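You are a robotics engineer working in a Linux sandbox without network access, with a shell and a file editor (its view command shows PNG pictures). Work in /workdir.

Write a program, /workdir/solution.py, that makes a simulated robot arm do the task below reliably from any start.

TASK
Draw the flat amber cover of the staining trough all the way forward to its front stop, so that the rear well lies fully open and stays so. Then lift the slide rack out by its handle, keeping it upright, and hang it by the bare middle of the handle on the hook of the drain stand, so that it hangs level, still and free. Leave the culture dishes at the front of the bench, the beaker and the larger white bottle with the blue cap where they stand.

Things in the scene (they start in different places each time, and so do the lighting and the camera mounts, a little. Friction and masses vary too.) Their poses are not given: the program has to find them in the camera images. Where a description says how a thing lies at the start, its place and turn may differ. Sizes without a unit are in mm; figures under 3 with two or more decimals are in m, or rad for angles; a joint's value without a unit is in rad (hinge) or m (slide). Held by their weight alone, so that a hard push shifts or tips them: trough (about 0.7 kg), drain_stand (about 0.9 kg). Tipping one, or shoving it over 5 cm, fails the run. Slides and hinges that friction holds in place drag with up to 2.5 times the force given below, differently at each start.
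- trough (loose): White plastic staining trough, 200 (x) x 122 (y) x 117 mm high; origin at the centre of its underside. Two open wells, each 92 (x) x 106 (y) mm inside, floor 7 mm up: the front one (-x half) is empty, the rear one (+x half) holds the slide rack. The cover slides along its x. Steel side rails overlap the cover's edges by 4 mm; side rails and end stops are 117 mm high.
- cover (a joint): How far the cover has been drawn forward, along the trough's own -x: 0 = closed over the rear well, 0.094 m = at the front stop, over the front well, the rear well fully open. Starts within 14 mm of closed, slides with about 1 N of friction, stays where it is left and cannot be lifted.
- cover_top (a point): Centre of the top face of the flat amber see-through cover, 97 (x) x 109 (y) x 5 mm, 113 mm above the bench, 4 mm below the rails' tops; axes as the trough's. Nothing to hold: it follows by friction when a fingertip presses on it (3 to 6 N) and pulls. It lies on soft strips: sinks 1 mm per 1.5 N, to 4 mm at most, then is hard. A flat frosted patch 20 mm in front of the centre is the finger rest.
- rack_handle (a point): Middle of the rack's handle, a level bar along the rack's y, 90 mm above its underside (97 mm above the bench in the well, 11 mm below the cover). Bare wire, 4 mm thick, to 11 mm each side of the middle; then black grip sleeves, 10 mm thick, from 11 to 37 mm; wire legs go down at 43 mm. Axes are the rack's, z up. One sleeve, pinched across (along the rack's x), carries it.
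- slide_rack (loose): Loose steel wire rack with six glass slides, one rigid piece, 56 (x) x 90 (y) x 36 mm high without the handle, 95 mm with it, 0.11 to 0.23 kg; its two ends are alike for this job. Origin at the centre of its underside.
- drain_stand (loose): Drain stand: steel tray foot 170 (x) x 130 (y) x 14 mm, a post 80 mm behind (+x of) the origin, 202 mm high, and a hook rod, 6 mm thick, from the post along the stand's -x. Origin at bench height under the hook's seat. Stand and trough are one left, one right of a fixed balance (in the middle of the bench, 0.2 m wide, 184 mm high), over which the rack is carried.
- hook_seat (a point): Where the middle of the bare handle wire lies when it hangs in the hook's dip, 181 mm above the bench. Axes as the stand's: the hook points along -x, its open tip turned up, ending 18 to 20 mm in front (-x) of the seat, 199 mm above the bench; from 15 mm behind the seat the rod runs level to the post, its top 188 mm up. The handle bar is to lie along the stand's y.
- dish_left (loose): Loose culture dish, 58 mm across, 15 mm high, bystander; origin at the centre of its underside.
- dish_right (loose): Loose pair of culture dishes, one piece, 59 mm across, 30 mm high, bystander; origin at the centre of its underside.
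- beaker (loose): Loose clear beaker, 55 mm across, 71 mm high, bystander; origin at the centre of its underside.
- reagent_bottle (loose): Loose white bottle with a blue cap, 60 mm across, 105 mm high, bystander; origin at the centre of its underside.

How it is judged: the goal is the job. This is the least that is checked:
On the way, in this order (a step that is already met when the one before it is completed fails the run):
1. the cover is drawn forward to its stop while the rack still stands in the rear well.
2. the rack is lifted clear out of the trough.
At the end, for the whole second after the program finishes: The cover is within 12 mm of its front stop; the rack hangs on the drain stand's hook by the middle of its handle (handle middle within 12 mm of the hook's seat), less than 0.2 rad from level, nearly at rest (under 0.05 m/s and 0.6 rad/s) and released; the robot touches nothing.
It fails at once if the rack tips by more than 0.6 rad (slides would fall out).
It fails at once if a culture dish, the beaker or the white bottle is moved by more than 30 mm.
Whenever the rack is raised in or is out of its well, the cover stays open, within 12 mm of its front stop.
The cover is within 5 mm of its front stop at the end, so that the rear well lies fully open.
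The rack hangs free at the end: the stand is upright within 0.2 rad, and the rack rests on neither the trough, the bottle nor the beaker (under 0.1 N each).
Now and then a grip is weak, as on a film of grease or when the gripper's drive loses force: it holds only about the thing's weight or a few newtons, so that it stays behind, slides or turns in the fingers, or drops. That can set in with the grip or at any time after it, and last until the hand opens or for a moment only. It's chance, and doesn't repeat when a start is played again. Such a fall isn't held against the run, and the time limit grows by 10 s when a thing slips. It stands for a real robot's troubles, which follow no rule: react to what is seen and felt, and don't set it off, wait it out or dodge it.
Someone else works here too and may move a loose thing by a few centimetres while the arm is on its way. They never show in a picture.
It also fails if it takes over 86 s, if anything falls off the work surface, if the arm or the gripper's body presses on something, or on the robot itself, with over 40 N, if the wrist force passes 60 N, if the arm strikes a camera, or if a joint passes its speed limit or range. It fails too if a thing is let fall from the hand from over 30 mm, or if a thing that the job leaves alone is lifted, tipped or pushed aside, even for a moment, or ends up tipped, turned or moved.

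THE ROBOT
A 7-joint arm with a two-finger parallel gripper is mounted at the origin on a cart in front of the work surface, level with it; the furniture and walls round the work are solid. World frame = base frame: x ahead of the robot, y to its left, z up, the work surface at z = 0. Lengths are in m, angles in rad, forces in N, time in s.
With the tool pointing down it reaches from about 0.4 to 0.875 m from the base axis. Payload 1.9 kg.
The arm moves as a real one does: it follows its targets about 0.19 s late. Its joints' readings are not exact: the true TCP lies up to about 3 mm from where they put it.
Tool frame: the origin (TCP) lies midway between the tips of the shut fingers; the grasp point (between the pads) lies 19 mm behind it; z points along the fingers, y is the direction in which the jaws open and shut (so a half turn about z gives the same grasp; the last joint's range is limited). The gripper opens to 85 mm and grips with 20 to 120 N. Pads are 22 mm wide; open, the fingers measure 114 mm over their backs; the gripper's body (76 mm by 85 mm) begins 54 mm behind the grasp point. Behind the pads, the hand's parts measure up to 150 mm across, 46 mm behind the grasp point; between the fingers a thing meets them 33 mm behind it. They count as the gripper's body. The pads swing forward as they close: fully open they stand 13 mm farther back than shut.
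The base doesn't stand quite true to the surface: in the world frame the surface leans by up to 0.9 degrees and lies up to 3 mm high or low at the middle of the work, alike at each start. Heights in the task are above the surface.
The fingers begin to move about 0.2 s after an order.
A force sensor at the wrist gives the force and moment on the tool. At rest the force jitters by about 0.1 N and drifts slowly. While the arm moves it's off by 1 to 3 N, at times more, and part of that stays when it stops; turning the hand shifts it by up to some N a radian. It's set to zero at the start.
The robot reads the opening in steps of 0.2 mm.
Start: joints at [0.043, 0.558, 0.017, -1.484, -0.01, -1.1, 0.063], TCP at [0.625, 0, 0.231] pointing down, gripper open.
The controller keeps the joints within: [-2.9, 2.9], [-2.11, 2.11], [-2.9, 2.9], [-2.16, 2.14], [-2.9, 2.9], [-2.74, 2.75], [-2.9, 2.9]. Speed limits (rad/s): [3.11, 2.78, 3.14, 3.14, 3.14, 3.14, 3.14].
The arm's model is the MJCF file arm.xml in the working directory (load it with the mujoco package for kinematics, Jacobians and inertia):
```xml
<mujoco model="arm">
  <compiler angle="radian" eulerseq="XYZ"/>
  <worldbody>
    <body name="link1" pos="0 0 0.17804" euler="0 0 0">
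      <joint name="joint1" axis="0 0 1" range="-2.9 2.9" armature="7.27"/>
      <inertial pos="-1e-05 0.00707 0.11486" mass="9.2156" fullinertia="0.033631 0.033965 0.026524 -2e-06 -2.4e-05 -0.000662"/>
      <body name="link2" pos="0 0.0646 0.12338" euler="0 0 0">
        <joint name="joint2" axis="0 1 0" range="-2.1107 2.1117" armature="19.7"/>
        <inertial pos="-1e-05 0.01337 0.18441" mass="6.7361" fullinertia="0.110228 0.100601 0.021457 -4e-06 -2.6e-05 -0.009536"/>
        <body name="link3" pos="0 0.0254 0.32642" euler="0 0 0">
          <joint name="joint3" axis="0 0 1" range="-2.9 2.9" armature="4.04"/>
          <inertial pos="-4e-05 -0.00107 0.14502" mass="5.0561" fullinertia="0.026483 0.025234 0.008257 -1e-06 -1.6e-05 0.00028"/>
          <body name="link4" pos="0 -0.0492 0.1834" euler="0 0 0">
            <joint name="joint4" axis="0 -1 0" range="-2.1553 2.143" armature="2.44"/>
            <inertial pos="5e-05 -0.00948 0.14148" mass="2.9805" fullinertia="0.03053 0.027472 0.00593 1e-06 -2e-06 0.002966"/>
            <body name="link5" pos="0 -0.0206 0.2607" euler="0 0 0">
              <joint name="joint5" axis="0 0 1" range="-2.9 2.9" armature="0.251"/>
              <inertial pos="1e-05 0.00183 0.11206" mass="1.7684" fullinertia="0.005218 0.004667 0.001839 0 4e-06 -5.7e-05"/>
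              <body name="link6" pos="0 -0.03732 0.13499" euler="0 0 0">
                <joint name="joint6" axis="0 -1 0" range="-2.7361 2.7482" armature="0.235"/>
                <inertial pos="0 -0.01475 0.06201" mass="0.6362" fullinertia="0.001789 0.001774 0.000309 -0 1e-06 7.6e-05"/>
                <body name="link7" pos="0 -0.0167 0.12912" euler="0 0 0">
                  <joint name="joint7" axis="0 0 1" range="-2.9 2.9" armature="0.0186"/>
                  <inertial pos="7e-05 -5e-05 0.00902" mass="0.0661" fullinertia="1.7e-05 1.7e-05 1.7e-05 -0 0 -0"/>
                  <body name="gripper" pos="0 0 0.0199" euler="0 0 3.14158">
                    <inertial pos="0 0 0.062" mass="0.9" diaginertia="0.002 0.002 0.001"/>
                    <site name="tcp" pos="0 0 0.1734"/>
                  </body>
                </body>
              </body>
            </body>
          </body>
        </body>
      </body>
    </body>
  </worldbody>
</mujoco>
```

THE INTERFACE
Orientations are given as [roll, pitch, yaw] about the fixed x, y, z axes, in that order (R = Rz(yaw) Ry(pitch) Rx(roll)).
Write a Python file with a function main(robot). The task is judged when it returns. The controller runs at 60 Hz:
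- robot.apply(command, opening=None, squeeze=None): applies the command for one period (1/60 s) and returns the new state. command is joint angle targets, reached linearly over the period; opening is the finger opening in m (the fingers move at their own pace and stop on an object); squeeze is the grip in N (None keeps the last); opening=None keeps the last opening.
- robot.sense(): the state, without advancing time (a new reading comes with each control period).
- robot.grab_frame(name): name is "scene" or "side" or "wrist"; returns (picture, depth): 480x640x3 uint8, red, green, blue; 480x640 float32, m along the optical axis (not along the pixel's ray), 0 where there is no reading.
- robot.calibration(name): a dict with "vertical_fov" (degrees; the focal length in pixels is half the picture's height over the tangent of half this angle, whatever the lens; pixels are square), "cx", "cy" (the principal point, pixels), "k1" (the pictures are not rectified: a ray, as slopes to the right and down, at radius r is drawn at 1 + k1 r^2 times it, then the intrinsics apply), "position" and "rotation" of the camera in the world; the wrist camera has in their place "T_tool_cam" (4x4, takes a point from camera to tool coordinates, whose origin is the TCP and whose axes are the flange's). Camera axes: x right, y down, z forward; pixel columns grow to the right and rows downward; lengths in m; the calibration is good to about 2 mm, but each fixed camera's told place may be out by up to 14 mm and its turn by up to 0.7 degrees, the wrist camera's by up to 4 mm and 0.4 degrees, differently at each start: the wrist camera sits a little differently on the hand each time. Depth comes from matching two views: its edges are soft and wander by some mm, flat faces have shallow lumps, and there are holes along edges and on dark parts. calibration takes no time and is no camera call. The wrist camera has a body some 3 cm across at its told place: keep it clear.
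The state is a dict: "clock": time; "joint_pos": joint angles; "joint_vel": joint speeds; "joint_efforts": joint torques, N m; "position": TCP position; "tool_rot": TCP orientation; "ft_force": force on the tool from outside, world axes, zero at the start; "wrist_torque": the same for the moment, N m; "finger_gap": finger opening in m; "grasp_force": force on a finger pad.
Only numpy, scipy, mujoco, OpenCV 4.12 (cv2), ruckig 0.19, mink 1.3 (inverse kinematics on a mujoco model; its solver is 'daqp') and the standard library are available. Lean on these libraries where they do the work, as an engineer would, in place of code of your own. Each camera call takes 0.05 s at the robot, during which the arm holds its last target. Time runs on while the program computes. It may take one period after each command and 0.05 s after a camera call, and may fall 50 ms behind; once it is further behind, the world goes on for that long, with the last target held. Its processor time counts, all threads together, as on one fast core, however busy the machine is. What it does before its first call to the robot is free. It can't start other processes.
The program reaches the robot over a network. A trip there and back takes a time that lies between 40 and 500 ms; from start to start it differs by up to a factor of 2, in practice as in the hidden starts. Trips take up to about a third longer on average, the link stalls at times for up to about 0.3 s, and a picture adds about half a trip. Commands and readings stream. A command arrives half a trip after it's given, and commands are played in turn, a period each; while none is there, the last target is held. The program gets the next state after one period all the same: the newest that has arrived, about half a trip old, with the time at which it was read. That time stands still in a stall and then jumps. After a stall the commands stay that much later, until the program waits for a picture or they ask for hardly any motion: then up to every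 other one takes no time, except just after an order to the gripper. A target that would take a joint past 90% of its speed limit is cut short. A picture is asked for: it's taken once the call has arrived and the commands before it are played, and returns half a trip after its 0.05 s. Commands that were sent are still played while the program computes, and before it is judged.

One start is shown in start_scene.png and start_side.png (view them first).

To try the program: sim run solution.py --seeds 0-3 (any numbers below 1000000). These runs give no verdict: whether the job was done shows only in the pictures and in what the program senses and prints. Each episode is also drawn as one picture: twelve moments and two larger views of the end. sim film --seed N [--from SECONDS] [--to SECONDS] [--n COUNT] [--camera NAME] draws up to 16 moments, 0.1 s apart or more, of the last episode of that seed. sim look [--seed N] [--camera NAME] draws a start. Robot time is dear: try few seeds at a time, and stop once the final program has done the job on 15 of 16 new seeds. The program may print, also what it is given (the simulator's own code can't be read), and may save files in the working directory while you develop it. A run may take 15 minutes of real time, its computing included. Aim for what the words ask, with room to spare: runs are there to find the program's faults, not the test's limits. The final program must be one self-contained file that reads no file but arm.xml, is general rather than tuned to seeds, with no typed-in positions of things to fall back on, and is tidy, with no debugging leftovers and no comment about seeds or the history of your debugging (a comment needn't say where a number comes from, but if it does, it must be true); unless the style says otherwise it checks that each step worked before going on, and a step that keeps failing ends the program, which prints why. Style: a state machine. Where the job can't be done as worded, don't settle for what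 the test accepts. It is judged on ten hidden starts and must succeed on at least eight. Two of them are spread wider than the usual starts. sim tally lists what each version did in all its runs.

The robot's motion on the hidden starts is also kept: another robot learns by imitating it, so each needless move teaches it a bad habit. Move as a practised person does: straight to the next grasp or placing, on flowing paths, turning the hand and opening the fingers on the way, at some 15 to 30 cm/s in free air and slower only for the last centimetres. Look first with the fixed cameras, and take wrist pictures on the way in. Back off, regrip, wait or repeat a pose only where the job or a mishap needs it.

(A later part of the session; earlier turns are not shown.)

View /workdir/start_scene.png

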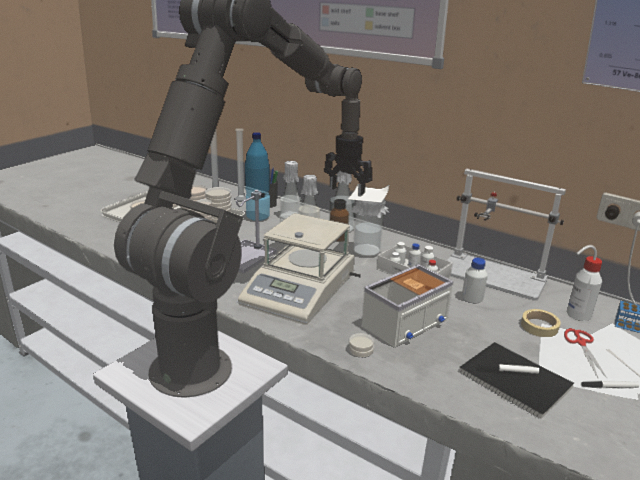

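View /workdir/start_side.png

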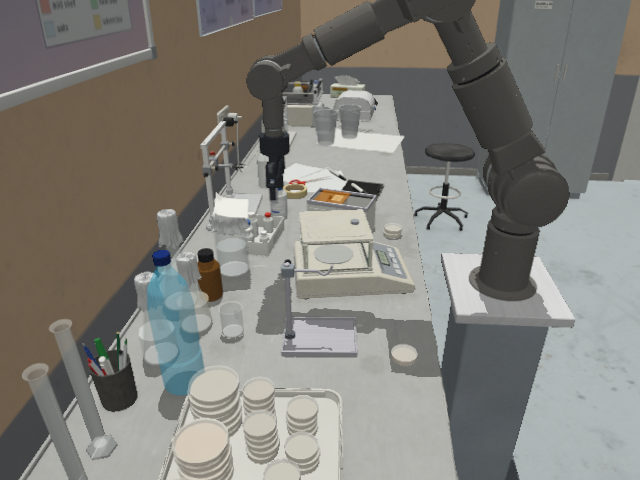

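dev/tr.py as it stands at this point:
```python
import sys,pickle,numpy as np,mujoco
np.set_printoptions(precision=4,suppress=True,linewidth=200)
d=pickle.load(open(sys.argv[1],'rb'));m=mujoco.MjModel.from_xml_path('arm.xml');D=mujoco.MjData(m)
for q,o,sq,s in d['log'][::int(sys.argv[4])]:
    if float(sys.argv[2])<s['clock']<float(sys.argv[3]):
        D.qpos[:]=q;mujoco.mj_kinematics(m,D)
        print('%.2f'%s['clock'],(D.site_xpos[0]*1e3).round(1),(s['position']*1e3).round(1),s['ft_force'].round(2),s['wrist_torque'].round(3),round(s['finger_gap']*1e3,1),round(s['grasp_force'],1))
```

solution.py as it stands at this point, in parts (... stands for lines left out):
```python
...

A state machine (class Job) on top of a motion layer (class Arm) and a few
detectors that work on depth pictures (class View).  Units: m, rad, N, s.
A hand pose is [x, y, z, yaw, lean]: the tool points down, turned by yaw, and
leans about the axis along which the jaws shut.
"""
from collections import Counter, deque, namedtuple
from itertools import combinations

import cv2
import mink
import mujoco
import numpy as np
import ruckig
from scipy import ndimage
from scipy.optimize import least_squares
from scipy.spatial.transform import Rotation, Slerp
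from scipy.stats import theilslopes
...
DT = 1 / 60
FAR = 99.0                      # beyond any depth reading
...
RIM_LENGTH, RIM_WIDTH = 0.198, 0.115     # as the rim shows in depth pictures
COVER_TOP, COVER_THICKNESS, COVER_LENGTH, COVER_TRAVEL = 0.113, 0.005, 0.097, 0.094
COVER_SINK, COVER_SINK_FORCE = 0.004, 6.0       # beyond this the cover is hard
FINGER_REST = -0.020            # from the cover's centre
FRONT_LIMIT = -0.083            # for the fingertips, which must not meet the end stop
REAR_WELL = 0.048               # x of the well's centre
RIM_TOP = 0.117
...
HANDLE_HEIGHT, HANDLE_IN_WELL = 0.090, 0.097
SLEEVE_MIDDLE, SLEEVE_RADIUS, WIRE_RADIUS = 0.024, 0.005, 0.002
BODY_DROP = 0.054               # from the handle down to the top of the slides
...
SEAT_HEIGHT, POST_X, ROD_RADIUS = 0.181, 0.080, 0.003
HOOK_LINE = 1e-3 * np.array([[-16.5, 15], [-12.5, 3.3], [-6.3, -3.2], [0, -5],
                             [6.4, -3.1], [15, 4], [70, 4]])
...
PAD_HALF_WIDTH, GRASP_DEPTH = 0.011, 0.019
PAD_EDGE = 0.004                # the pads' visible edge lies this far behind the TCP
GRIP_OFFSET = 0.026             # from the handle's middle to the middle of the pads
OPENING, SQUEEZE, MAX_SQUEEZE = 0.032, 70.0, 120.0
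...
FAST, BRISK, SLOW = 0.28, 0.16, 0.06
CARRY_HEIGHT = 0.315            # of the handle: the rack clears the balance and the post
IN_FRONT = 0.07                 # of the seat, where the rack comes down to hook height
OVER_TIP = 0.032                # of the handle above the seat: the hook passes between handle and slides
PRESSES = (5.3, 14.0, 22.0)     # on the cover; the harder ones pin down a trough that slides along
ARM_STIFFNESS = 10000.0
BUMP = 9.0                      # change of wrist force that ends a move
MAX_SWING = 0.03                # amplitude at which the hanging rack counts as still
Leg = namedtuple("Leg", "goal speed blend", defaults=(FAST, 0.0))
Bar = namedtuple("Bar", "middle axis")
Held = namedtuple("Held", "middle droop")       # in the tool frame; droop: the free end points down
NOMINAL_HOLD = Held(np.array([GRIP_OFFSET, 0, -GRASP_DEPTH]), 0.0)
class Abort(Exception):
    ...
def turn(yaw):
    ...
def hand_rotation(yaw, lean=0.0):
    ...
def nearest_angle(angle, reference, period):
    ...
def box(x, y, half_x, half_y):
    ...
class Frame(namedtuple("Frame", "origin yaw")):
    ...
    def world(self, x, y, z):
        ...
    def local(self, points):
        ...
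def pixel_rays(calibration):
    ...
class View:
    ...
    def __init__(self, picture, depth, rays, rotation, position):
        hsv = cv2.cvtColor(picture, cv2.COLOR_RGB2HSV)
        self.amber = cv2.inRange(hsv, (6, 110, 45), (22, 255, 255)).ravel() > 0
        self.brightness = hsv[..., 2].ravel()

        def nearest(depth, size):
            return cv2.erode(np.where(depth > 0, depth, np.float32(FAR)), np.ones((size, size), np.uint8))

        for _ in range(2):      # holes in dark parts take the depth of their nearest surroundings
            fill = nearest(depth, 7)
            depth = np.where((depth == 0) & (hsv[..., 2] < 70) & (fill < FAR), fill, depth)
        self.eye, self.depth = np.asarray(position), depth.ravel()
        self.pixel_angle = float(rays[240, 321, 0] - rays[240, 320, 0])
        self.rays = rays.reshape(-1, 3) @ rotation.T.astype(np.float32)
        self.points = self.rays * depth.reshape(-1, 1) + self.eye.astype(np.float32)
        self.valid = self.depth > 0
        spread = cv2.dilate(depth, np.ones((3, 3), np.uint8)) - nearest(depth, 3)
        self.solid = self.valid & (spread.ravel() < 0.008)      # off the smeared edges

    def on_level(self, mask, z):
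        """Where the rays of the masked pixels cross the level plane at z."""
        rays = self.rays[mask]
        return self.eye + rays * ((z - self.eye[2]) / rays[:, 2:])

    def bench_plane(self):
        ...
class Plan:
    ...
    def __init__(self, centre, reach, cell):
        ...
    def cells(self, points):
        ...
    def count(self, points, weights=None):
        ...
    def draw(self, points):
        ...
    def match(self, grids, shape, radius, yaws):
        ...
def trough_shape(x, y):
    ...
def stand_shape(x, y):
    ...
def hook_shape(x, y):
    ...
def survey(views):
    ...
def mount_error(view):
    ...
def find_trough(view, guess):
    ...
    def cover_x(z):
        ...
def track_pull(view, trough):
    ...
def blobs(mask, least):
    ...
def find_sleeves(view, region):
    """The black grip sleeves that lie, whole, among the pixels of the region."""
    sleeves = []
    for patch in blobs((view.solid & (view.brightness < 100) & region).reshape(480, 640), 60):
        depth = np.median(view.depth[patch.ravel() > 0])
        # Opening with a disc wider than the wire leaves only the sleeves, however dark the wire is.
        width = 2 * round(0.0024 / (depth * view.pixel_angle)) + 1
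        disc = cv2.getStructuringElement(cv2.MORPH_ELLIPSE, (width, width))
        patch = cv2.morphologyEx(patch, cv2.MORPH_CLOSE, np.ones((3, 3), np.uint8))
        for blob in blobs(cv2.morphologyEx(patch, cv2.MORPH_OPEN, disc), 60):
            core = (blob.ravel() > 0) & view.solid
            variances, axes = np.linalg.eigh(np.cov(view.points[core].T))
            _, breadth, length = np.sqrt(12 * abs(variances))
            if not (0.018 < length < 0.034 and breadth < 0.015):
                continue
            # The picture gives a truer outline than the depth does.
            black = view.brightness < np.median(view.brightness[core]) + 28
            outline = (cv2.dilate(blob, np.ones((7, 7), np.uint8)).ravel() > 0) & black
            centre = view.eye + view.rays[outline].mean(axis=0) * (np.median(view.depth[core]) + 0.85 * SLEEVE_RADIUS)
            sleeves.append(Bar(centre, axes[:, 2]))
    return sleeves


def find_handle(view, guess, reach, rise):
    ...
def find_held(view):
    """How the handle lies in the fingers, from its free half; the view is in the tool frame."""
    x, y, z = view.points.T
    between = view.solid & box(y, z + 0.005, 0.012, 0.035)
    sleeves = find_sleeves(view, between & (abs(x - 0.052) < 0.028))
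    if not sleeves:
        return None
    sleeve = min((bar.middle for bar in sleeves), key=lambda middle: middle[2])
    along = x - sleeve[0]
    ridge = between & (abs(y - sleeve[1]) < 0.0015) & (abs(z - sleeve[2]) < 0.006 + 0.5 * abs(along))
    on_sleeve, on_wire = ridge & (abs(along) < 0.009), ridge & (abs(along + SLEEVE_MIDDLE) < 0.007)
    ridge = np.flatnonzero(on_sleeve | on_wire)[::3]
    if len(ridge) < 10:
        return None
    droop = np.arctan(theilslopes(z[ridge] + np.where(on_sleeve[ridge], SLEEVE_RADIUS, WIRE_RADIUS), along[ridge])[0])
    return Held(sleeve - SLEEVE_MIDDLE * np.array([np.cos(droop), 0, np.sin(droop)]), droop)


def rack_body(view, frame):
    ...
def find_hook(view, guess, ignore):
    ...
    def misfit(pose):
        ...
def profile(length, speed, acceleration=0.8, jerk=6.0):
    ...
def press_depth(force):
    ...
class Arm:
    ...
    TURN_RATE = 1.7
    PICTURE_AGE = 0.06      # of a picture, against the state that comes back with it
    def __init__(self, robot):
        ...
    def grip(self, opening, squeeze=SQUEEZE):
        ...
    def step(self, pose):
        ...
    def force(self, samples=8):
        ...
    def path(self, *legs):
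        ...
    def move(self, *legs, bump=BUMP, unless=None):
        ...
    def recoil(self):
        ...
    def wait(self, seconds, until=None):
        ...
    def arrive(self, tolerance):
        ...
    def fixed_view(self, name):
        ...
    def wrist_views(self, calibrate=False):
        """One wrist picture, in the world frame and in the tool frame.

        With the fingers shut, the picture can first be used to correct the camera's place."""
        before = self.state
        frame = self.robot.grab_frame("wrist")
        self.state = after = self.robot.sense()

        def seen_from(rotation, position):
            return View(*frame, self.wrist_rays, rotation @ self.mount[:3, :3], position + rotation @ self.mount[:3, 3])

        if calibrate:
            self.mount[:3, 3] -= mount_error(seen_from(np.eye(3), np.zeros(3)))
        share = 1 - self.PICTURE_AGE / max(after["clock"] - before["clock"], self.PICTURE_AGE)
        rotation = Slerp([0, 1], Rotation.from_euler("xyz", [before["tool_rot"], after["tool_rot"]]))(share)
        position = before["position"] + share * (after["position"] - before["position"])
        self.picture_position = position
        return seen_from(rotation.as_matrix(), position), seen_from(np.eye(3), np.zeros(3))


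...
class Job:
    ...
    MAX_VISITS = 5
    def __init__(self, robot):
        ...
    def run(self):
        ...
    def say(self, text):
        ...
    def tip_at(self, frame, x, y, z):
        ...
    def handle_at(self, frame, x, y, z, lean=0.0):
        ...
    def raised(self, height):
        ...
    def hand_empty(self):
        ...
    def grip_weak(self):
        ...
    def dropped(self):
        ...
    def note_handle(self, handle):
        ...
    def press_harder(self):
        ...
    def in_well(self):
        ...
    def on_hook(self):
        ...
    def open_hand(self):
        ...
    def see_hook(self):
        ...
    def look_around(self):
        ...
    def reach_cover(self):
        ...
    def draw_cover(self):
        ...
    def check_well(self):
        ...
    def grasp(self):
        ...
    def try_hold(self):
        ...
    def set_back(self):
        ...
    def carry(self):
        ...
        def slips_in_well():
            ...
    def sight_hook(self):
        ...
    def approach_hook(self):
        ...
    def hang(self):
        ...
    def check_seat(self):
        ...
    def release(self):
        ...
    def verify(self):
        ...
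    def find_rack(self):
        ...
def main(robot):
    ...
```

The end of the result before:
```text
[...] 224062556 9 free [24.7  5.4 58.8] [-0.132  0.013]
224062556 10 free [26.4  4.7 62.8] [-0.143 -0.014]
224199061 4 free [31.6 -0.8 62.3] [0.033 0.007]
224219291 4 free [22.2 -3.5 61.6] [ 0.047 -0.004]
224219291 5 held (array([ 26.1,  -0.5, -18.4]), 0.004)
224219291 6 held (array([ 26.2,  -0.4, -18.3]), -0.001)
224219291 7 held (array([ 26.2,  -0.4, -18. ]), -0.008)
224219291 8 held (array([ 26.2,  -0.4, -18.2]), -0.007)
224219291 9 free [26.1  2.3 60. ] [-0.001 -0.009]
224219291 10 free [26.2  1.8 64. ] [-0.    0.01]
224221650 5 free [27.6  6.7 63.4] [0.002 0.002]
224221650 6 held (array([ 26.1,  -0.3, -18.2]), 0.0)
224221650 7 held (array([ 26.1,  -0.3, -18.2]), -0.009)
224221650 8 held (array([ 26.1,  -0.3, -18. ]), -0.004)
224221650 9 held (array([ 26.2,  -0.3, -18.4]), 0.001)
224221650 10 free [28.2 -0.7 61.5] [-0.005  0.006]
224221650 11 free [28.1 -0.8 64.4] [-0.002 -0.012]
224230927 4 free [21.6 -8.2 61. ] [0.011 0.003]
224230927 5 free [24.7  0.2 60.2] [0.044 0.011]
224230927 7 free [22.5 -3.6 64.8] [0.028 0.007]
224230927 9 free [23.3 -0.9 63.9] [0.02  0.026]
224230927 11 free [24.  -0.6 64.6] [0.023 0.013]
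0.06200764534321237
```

```bash
cd /workdir; python - <<'E'
s=open('solution.py').read()
def R(a,b):
    global s
    assert s.count(a)==1,a
    s=s.replace(a,b)
def B(a,b,new):
    global s
    i=s.index(a);j=s.index(b,i);s=s[:i]+new+s[j:]
R("        self.brightness = hsv[..., 2].ravel()\n","        self.brightness = hsv[..., 2].ravel()\n        self.measured = depth.ravel() > 0\n")
R("core = (blob.ravel() > 0) & view.solid\n","core = (blob.ravel() > 0) & view.solid\n            measured = core & view.measured\n")
R("breadth < 0.015):","breadth < 0.015 and measured.any()):")
R("            centre = view.eye + view.rays[outline].mean(axis=0) * (np.median(view.depth[core]) + 0.85 * SLEEVE_RADIUS)\n            sleeves.append(Bar(centre, axes[:, 2]))",
"            distance = np.median(view.depth[measured]) + 0.85 * SLEEVE_RADIUS\n            sleeves.append(Bar(view.eye + view.rays[outline].mean(axis=0) * distance, axes[:, 2]))")
R("    ridge = between & (abs(y","    ridge = between & view.measured & (abs(y")
R("    def on_level(",'''    def moved(self, rotation, shift):
        """The same picture in another frame."""
        view = copy(self)
        view.eye = rotation @ self.eye + shift
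        view.rays = self.rays @ rotation.T.astype(np.float32)
        view.points = view.rays * self.depth[:, None] + view.eye.astype(np.float32)
        return view

    def on_level(''')
R("from itertools","from copy import copy\nfrom itertools")
B('        frame = self.robot.grab_frame("wrist")',"        share =",'''        tool = View(*self.robot.grab_frame("wrist"), self.wrist_rays, self.mount[:3, :3], self.mount[:3, 3].copy())
        self.state = after = self.robot.sense()
        if calibrate:
            error = mount_error(tool)
            self.mount[:3, 3] -= error
            tool = tool.moved(np.eye(3), -error)
''')
B('        position = before["position"] + share',"# -----",'''        self.picture_position = before["position"] + share * (after["position"] - before["position"])
        return tool.moved(rotation.as_matrix(), self.picture_position), tool


''')
open('solution.py','w').write(s)
E
cat > dev/go.sh <<'E'
cat solution.py dev/rec.py > dev/x.py; sim run dev/x.py --seeds $1 > dev/last.txt; sed -E 's/np.float64|array|origin=|middle=//g; s/(\.[0-9]{4})[0-9]+([^0-9e]|$)/\1\2/g; s/  +/ /g' dev/last.txt | grep -v 'drawn, pic\|printed:'
E
sh dev/go.sh 7-12
```

```text
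seed 7: ran (20.48 s, 0.74 s of it while the program computed)
 peaks (forces smoothed over 0.04 s; joint_speed as a share of its limit): {'wrist_N': 6.58, 'joint_speed': 0.53}
 0.0 s look_around
 Frame(([ 0.3925, -0.2575, 0. ]), yaw=(-0.1799)) Frame(([0.4225, 0.3525, 0. ]), yaw=(0.1800))
 0.0 s reach_cover
 (Frame(([ 0.3986, -0.2642, -0.0036]), yaw=(-0.1582)), (0.0052)) [ 0.0774 0.0227 -0.1407]
 2.5 s draw_cover
 glance ((0.0012), (0.0237)) 0.0089
 [0. 0. 0. 0. 0. 0. 0.8 1. 1.9 3.4 4.5 4.8 5. 4.9 5.5 5.8 5.7 5.5
 5.4 5.4 5.3 5.1 4.7 5. 5.4] 0.0002
 5.9 s check_well
 (Frame(([ 0.3916, -0.2644, -0.0040]), yaw=(-0.1530)), (0.0937))
 [ 0.0490 -0.0020 0.0969 ] -0.0205 [ 0.1727 0.9847 -0.0188]
 7.4 s grasp
 9.0 s try_hold
 Held(([ 0.0265 , -0.0007, -0.0180]), droop=(0.0042))
 9.7 s carry
 13.3 s sight_hook
 Held(([ 0.0265, -0.0008, -0.0180]), droop=(0.0058)) Frame(([0.4205, 0.3458, 0.1831]), yaw=(0.2164))
 13.8 s approach_hook
 Held(([ 0.0267, -0.0006, -0.0183]), droop=(0.0041)) Frame(([0.4202, 0.3481, 0.1831]), yaw=(0.2091))
 15.1 s hang
 16.9 s check_seat
 Held(([ 0.0265, -0.0007, -0.0176]), droop=(-0.0019)) Frame(([0.4198, 0.3478, 0.1827]), yaw=(0.2000))
 0.0007 0.0002 0.0006 [-1.2873 -0.0068 -1.8981]
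 17.1 s release
 18.4 s verify
 [ 0.0010 -0.0001 -0.0006] [-0.2082 0.9780 -0.0045]
 swing [0.0046 0.0059]
 19.1 s done: the cover is open and the rack hangs on the hook
 data/run_224413775.pkl
seed 8: ran (24.61 s, 1.06 s of it while the program computed)
 peaks (forces smoothed over 0.04 s; joint_speed as a share of its limit): {'wrist_N': 12.0, 'joint_speed': 0.54}; upsets: ['drain_stand was moved 16 mm at 16.0 s']
 0.0 s look_around
 Frame(([0.4825, 0.2775, 0. ]), yaw=(0.1800)) Frame(([ 0.5375, -0.3725, 0. ]), yaw=(-0.0599))
 0.0 s reach_cover
 (Frame(([0.4882, 0.2915, 0.0005]), yaw=(0.1704)), (0.0046)) [ 0.0780 0.0232 -0.1410]
 2.4 s draw_cover
 glance ((-0.0002), (0.0253)) 0.0096
 [0. 0. 0. 0. 0. 0.6 1.1 1. 1.8 3.3 4.4 4.6 4.7 4.7 5.6 5.9 5.7 5.6
 5.4 5.3 5.3 5.2 5.2 5.2 5.1] 0.0002
 5.8 s check_well
 (Frame(([4.85228189e-01, 2.91264481e-01, 4.67685878e-04]), yaw=(0.1711)), (0.0946))
 [ 0.0489 -0.0013 0.0968 ] -0.0296 [ 0.1409 -0.9898 -0.0165]
 7.2 s grasp
 8.8 s try_hold
 Held(([ 0.0265, -0.0002, -0.0182]), droop=(0.0156))
 9.5 s carry
 13.2 s sight_hook
 Held(([ 0.0265, -0.0001, -0.0183]), droop=(0.0066)) Frame(([ 0.5192, -0.3724, 0.1766]), yaw=(-0.0655))
 13.4 s approach_hook
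 Held(([ 0.0266, -0.0001, -0.0183]), droop=(0.0116)) Frame(([ 0.5191 , -0.3717, 0.1772]), yaw=(-0.0824))
 14.7 s hang
 17.1 s check_seat
 Held(([ 0.0264, -0.0004, -0.0187]), droop=(-0.0153)) Frame(([ 0.5237, -0.3612, 0.1772]), yaw=(-0.0611))
 -0.0016 -0.0113 0.0026 [ 3.3774 5.0656 11.2885]
 17.3 s the handle is not in the hook's dip
 18.3 s approach_hook
 Held(([ 0.0265, -0.0004, -0.0182 ]), droop=(0.0048)) Frame(([ 0.4957, -0.3571, 0.1765]), yaw=(-0.0743))
 19.3 s hang
 20.9 s check_seat
 Held(([ 0.0264, -0.0002, -0.0182]), droop=(0.0137)) Frame(([ 0.4960, -0.3573, 0.1774]), yaw=(-0.0721))
 2.2962464718066798e-05 0.0003 8.289426408375489e-06 [-0.1517 2.5516 -1.8590]
 21.0 s release
 22.3 s verify
 [-0.0005 0.0008 -0.0003] [-0.0744 -0.9971 -0.0120]
 swing [0.0117 0.0144]
 23.1 s done: the cover is open and the rack hangs on the hook
 data/run_224436749.pkl
seed 9: ran (24.3 s, 1.15 s of it while the program computed)
 peaks (forces smoothed over 0.04 s; joint_speed as a share of its limit): {'wrist_N': 20.63, 'joint_speed': 0.36}; upsets: ['drain_stand was moved 22 mm at 15.2 s']
 0.0 s look_around
 Frame(([ 0.4875, -0.2325, 0. ]), yaw=(0.1800)) Frame(([0.5075, 0.3225, 0. ]), yaw=(0.2400))
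 0.0 s reach_cover
 (Frame(([ 0.4929, -0.2417, -0.0028 ]), yaw=(0.1685)), (-0.0004)) [ 0.0774 0.0202 -0.1418]
 2.3 s draw_cover
 glance ((2.5406893844462375e-05), (0.0243)) 0.0108
 [0. 0. 0. 0. 0. 0. 0.6 0.6 1.5 3.1 4.3 4.7 5. 4.8 5.2 5.7 5.7 5.5
 5.4 5.4 5.3 5.3 5.3 5.3 5.2 5.1] -0.0002
 5.7 s check_well
 (Frame(([ 0.4913, -0.2418, -0.0030]), yaw=(0.1701)), (0.0953))
 [0.0481 0.0006 0.0970] -0.0454 [ 0.1243 -0.9921 -0.0107]
 7.2 s grasp
 8.7 s try_hold
 Held(([ 0.0269, -0.0002 , -0.0182]), droop=(0.0065))
 9.4 s carry
 12.8 s sight_hook
 Held(([ 0.0269, -0.0002, -0.0181]), droop=(0.0046)) Frame(([0.5039, 0.3131, 0.1824]), yaw=(0.2414))
 12.9 s approach_hook
 Held(([ 0.0268, -0.0002 , -0.0181]), droop=(0.0057)) Frame(([0.5044, 0.3128, 0.1833]), yaw=(0.2488))
 14.1 s hang
 16.9 s check_seat
 Held(([ 0.0268, -0.0006, -0.0207]), droop=(-0.0792)) Frame(([0.4852, 0.3018, 0.1830]), yaw=(0.2508))
 0.0229 0.0063 0.0070 [ 1.0644 4.1770 19.6328]
 17.0 s the handle is not in the hook's dip
 17.9 s hang
 18.9 s check_seat
 Held(([ 0.0269, -0.0002, -0.0187]), droop=(-0.0128)) Frame(([0.4852, 0.3020, 0.1830]), yaw=(0.2488))
 0.0184 0.0042 0.0083 [-1.8128 -1.1859 3.6416]
 19.0 s the handle is not in the hook's dip
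 19.6 s hang
 20.9 s check_seat
 Held(([ 0.0269 , -0.0002 , -0.0182]), droop=(0.0086)) Frame(([0.4852, 0.3019, 0.1832]), yaw=(0.2549))
 -0.0001 0.0002 0.0001 [-0.7471 -0.7269 -1.6238]
 21.0 s release
 22.3 s verify
 [-2.99438548e-04 5.96723895e-05 -6.49876411e-04] [ 0.2511 -0.9679 0.0048]
 swing [0.0066 0.0070]
 22.9 s done: the cover is open and the rack hangs on the hook
 data/run_224443193.pkl
seed 10: ran (18.86 s, 0.62 s of it while the program computed)
 peaks (forces smoothed over 0.04 s; joint_speed as a share of its limit): {'wrist_N': 5.79, 'joint_speed': 0.67}
 0.0 s look_around
 Frame(([0.4525, 0.2825, 0. ]), yaw=(-0.2399)) Frame(([ 0.4375, -0.3425, 0. ]), yaw=(0.1800))
 0.0 s reach_cover
 (Frame(([ 4.54009995e-01, 2.65095588e-01, -3.52705002e-04]), yaw=(-0.2082)), (0.0076)) [ 0.0799 0.0242 -0.1439]
 2.2 s draw_cover
 glance ((0.0008), (0.0383)) 0.0119
 [0. 0. 0. 0. 0. 1. 2.3 2.6 3.3 4.1 4.4 4.4 4.5 5.2 5.3 5.2 5.2 5.2
 5.2 5.3 5.2] 0.0009
 5.2 s check_well
 (Frame(([ 0.4511, 0.2675, -0.0005]), yaw=(-0.2058)), (0.0951))
 [0.0554 0.0032 0.0972] 0.0102 [-0.1942 -0.9808 -0.0146]
 6.5 s grasp
 8.0 s try_hold
 Held(([ 0.0264, -0.0004, -0.0186]), droop=(0.0099))
 8.7 s carry
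 12.3 s sight_hook
 Held(([ 0.0263, -0.0005, -0.0185]), droop=(0.0124)) Frame(([ 0.4273, -0.3512, 0.1771]), yaw=(0.2093))
 12.5 s approach_hook
 Held(([ 0.0262, -0.0005, -0.0182]), droop=(0.0075)) Frame(([ 0.4257, -0.3509, 0.1778]), yaw=(0.2087))
 13.8 s hang
 15.5 s check_seat
 Held(([ 0.0264, -0.0004, -0.0185]), droop=(0.0068)) Frame(([ 0.4255, -0.3513, 0.1775 ]), yaw=(0.2060))
 0.0001 -0.0001 0.0014 [ 0.2742 0.5271 -1.6133]
 15.6 s release
 16.9 s verify
 [ 0.0003 0.0004 -0.0007] [ 0.2045 -0.9788 -0.0051]
 swing [0.0058 0.0092]
 17.4 s done: the cover is open and the rack hangs on the hook
 data/run_224407707.pkl
seed 11: ran (19.48 s, 0.75 s of it while the program computed)
 peaks (forces smoothed over 0.04 s; joint_speed as a share of its limit): {'wrist_N': 6.16, 'joint_speed': 0.23}
 0.0 s look_around
 Frame(([0.4575, 0.3525, 0. ]), yaw=(-0.2399)) Frame(([ 0.4325, -0.2125, 0. ]), yaw=(-0.1799))
 0.0 s reach_cover
 (Frame(([0.4393, 0.3559, 0.0006]), yaw=(-0.2809)), (-0.0004)) [ 0.0804 0.0208 -0.1429]
 2.5 s draw_cover
 glance ((0.0007), (0.0194)) 0.0178
 [0. 0. 0. 0. 0. 0. 2.2 2.4 2.9 3.8 4.1 4.3 4.3 5. 5.3 5.2 5.1 5.2
 5.2 5.2 5.3 5.3 5.3 5.4 5.3] 0.0005
 6.0 s check_well
 (Frame(([ 4.35225695e-01, 3.56927175e-01, -9.71202850e-05]), yaw=(-0.2737)), (0.0954))
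 [ 0.0513 -0.0017 0.0974] 0.0126 [ 0.2581 0.9660 -0.0059]
 7.4 s grasp
 8.9 s try_hold
 Held(([ 0.0259, -0.0003, -0.0181]), droop=(0.0101))
 9.5 s carry
 12.9 s sight_hook
 Held(([ 0.0258, -0.0003, -0.0179]), droop=(0.0043)) Frame(([ 0.4389, -0.2169, 0.1789]), yaw=(-0.2165))
 13.1 s approach_hook
 Held(([ 0.0258, -0.0003, -0.0180]), droop=(0.0065)) Frame(([ 0.4382, -0.2166, 0.1796]), yaw=(-0.2168))
 14.3 s hang
 16.0 s check_seat
 Held(([ 0.0258, -0.0003, -0.0180]), droop=(-0.0019)) Frame(([ 0.4376, -0.2165, 0.1786]), yaw=(-0.2170))
 0.0009 -0.0001 0.0018 [ 0.9121 0.5328 -1.5435]
 16.2 s release
 17.5 s verify
 [ 0.0013 -0.0003 -0.0007] [ 0.2127 0.9771 -0.0022 ]
 swing [0.0084 0.0086]
 18.1 s done: the cover is open and the rack hangs on the hook
 data/run_224471363.pkl
seed 12: ran (20.09 s, 0.44 s of it while the program computed)
 peaks (forces smoothed over 0.04 s; joint_speed as a share of its limit): {'wrist_N': 6.05, 'joint_speed': 0.49}
 0.0 s look_around
 Frame(([ 0.4175, -0.3075, 0. ]), yaw=(-0.1799)) Frame(([0.4125, 0.3675, 0. ]), yaw=(-0.2399))
 0.0 s reach_cover
 (Frame(([ 0.4114 , -0.3070, -0.0041]), yaw=(-0.1948)), (0.0011)) [ 0.0759 0.0219 -0.1396 ]
 2.5 s draw_cover
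 glance ((0.0003), (0.0258)) 0.0138
 [0. 0. 0. 0. 0. 0. 1.2 1.3 2.1 3.7 4.7 4.9 4.9 5. 5.7 5.9 5.7 5.6
 5.5 5.4 5.4 5.3 5.3 5.3 5.2] 0.0006
 5.9 s check_well
 (Frame(([ 0.4080, -0.3067, -0.0041]), yaw=(-0.1904)), (0.0956))
 [ 0.0540 -0.0042 0.0966] -0.0377 [0.2262 0.9740 0.0014]
 7.3 s grasp
 8.8 s try_hold
 Held(([ 0.0259, -0.0004, -0.0182]), droop=(0.0027))
 9.5 s carry
 13.4 s sight_hook
 Held(([ 0.0259, -0.0005, -0.0180]), droop=(0.0013)) Frame(([0.4075, 0.3668 , 0.1821]), yaw=(-0.2260))
 13.6 s approach_hook
 Held(([ 0.0259, -0.0004, -0.0184]), droop=(0.0168)) Frame(([0.4083, 0.3672, 0.1828]), yaw=(-0.2310))
 14.8 s hang
 16.6 s check_seat
 Held(([ 0.0259, -0.0004, -0.0183]), droop=(0.0068)) Frame(([0.4079 , 0.3668, 0.1829]), yaw=(-0.2299))
 0.0003 0.0007 0.0006 [ 0.1826 0.4423 -1.7797]
 16.7 s release
 18.0 s verify
 [ 4.83907921e-05 4.82046209e-04 -6.47127686e-04] [ 0.2253 0.9742 -0.0104]
 swing [0.0140 0.0058]
 18.7 s done: the cover is open and the rack hangs on the hook
 data/run_224472600.pkl
6 run
```

```bash
cd /workdir; python dev/tr.py data/run_224436749.pkl 15.6 19.2 6; echo;  python dev/tr.py data/run_224443193.pkl 15 17.2 6; sim film --seed 8 --from 15.8 --to 19.2 --n 16 --camera wrist
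```

View /workdir/pics/part_1_8.png

```text
15.70 [ 521.2 -345.2  180.8] [ 513.3 -345.   186.4] [ 1.14  1.79 -1.34] [ 0.042 -0.065  0.026] 7.5 68.2
15.80 [ 521.2 -345.2  176.8] [ 518.3 -345.   184.2] [ 0.71  2.07 -1.54] [ 0.067 -0.07   0.038] 7.5 68.2
15.90 [ 521.2 -345.2  172.8] [ 518.7 -344.5  181.5] [ 0.25  2.28 -1.51] [0.076 0.02  0.024] 7.5 68.2
16.00 [ 521.2 -345.2  168.8] [ 520.7 -345.3  179.1] [-0.95  3.91 -1.82] [0.243 0.13  0.022] 7.5 68.5
16.10 [ 521.2 -345.2  164.8] [ 522.8 -346.4  176.4] [-1.78  4.41 -0.88] [0.369 0.167 0.007] 7.5 68.9
16.20 [ 521.2 -345.2  160.9] [ 524.6 -347.3  173.3] [ 0.23  3.82 -0.19] [0.312 0.012 0.018] 7.5 69.0
16.30 [ 521.2 -345.2  159.4] [ 523.6 -346.7  168.2] [-0.89  2.24 -1.86] [0.047 0.014 0.031] 7.5 68.2
16.40 [ 521.2 -345.2  159.4] [ 523.2 -346.3  163.8] [2.28 2.09 0.7 ] [ 0.003 -0.407  0.064] 7.5 68.5
16.50 [ 521.2 -345.2  159.4] [ 522.8 -346.   161.5] [3.24 3.71 8.79] [ 0.066 -0.628  0.083] 7.5 69.3
16.60 [ 521.2 -345.2  159.4] [ 523.  -346.1  161.2] [ 3.43  4.62 10.45] [ 0.245 -0.621  0.074] 7.5 69.5
16.70 [ 521.2 -345.2  159.4] [ 523.  -346.1  161.1] [ 3.52  5.07 11.05] [ 0.305 -0.608  0.075] 7.5 69.6
16.80 [ 521.2 -345.2  159.4] [ 523.1 -346.1  161.1] [ 3.41  5.05 11.31] [ 0.282 -0.612  0.08 ] 7.5 69.6
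16.90 [ 521.2 -345.2  159.4] [ 523.1 -346.1  161.1] [ 3.33  4.95 11.16] [ 0.286 -0.605  0.084] 7.5 69.6
17.00 [ 521.2 -345.2  159.4] [ 523.1 -346.1  161.1] [ 3.31  5.   11.29] [ 0.286 -0.598  0.077] 7.5 69.6
17.10 [ 521.2 -345.2  159.4] [ 523.1 -346.1  161.1] [ 3.44  4.93 11.27] [ 0.284 -0.605  0.074] 7.5 69.6
17.40 [ 521.2 -345.2  159.7] [ 523.1 -346.1  161.1] [ 3.36  5.08 11.22] [ 0.287 -0.608  0.083] 7.5 69.6
17.50 [ 521.2 -345.2  163.4] [ 523.1 -346.1  161.1] [ 3.35  4.88 11.31] [ 0.288 -0.604  0.079] 7.5 69.6
17.60 [ 521.2 -345.2  169.4] [ 523.1 -346.1  161.1] [ 3.34  4.93 11.2 ] [ 0.285 -0.606  0.08 ] 7.5 69.6
17.70 [ 521.2 -345.2  175.4] [ 523.  -346.1  161.1] [ 5.19  2.86 10.54] [-0.129 -0.898  0.111] 7.5 69.5
17.80 [ 521.2 -345.2  181.4] [ 520.  -344.8  161.9] [ 1.51  2.99 -1.52] [ 0.103 -0.199  0.04 ] 7.5 68.3
17.90 [ 521.2 -345.2  186.9] [ 516.7 -343.   165.7] [-1.92  2.85 -2.85] [0.09  0.04  0.029] 7.5 68.2
18.00 [ 517.  -343.1  166.8] [ 518.  -343.8  174.2] [-0.6   2.52 -1.71] [ 0.038 -0.011  0.035] 7.5 68.2
18.10 [ 516.7 -343.   165.7] [ 519.7 -344.8  180.8] [-1.09  2.84 -0.9 ] [0.073 0.098 0.021] 7.5 68.2
18.20 [ 516.7 -343.   165.7] [ 522.5 -346.4  179.2] [ 0.79  1.1  -1.01] [-0.018 -0.121  0.037] 7.5 68.2
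18.30 [ 516.7 -343.   165.7] [ 519.8 -344.7  173.4] [ 0.12  2.48 -1.5 ] [0.064 0.032 0.023] 7.5 68.2
18.40 [ 516.5 -342.9  165.8] [ 518.2 -343.8  169.2] [ 0.27  2.44 -2.01] [0.059 0.018 0.027] 7.5 68.2
18.50 [ 512.5 -342.1  167.3] [ 517.6 -343.4  167.4] [-0.15  2.39 -1.61] [ 0.055 -0.002  0.021] 7.5 68.2
18.60 [ 501.9 -340.   171.6] [ 516.9 -343.   166.4] [ 0.52  2.42 -1.33] [ 0.033 -0.031  0.027] 7.5 68.2
18.70 [ 487.5 -337.1  177.4] [ 513.6 -341.   164.3] [5.04 0.67 0.5 ] [-0.253 -0.788  0.106] 7.5 68.6
18.80 [ 473.  -334.2  183.2] [ 505.6 -337.7  166.2] [ 3.34  2.51 -1.28] [ 0.005 -0.383  0.074] 7.5 68.4
18.90 [ 461.1 -331.8  188. ] [ 492.9 -335.7  173.2] [ 2.06  2.17 -2.06] [ 0.013 -0.338  0.06 ] 7.5 68.3
19.00 [ 455.7 -330.7  190.2] [ 478.9 -333.7  180.8] [-1.04  2.41 -0.43] [0.062 0.022 0.027] 7.5 68.3
19.10 [ 455.  -330.5  190.4] [ 466.7 -332.   186.6] [-1.64  1.7  -0.35] [0.073 0.046 0.026] 7.5 68.3

15.05 [497.6 338.8 189.1] [486.8 336.3 192.7] [-0.64  1.05 -1.77] [0.093 0.015 0.007] 7.5 68.2
15.15 [497.6 338.8 185.1] [493.8 337.5 191. ] [ 0.56 -0.59 -0.98] [ 0.067 -0.067  0.007] 7.5 68.2
15.25 [497.6 338.8 181.1] [495.4 337.6 188.5] [-0.58 -0.84 -1.8 ] [ 0.053 -0.03   0.001] 7.5 68.2
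15.35 [497.6 338.8 177.1] [496.4 338.2 186. ] [-1.08 -0.66 -2.38] [ 0.046 -0.002  0.004] 7.5 68.2
15.45 [497.6 338.8 173.1] [498.5 339.7 183.5] [-0.95 -0.69 -2.42] [0.035 0.007 0.013] 7.5 68.2
15.55 [497.6 338.8 169.1] [500.5 341.2 180.7] [-0.96 -0.74 -1.93] [0.04  0.012 0.   ] 7.5 68.2
15.65 [497.6 338.8 166. ] [500.3 341.  176.3] [-0.89 -0.6  -1.07] [ 0.044 -0.001  0.001] 7.5 68.2
15.75 [497.7 338.9 166. ] [499.4 340.2 171.5] [-1.83  1.35 10.1 ] [0.019 0.025 0.004] 7.5 69.4
15.85 [499.4 340.3 172.2] [499.5 340.2 169.5] [-3.76  1.26 19.89] [-0.316  0.332 -0.071] 7.5 70.6
15.95 [499.4 340.3 172.2] [499.5 340.2 169.4] [-3.47  1.78 19.7 ] [-0.248  0.286 -0.055] 7.5 70.6
16.05 [499.4 340.3 172.2] [499.3 340.  169.4] [-0.86  4.85 19.67] [ 0.346 -0.217  0.059] 7.5 70.5
16.15 [499.4 340.3 172.2] [499.  339.8 169.4] [ 0.57  5.22 19.49] [ 0.392 -0.452  0.108] 7.5 70.6
16.25 [499.4 340.3 172.2] [498.9 339.7 169.5] [ 1.25  5.11 19.6 ] [ 0.343 -0.553  0.123] 7.5 70.6
16.35 [499.4 340.3 172.2] [498.8 339.6 169.4] [ 1.    4.67 19.47] [ 0.293 -0.545  0.124] 7.5 70.6
16.45 [499.4 340.3 172.2] [498.7 339.5 169.4] [ 1.2   4.54 19.59] [ 0.243 -0.551  0.116] 7.5 70.6
16.55 [499.4 340.3 172.2] [498.7 339.5 169.4] [ 1.14  4.17 19.72] [ 0.235 -0.543  0.122] 7.5 70.6
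16.65 [499.4 340.3 172.2] [498.7 339.5 169.4] [ 1.22  4.24 19.49] [ 0.239 -0.55   0.122] 7.5 70.6
16.75 [499.4 340.3 172.2] [498.7 339.5 169.4] [ 1.05  4.36 19.56] [ 0.238 -0.546  0.124] 7.5 70.6
16.85 [499.4 340.3 172.2] [498.7 339.5 169.4] [ 1.17  4.16 19.59] [ 0.242 -0.548  0.123] 7.5 70.6
17.13 [499.4 340.3 172.2] [498.7 339.5 169.4] [ 1.1   4.13 19.74] [ 0.238 -0.548  0.127] 7.5 70.6
picture: /workdir/pics/part_1_8.png
```

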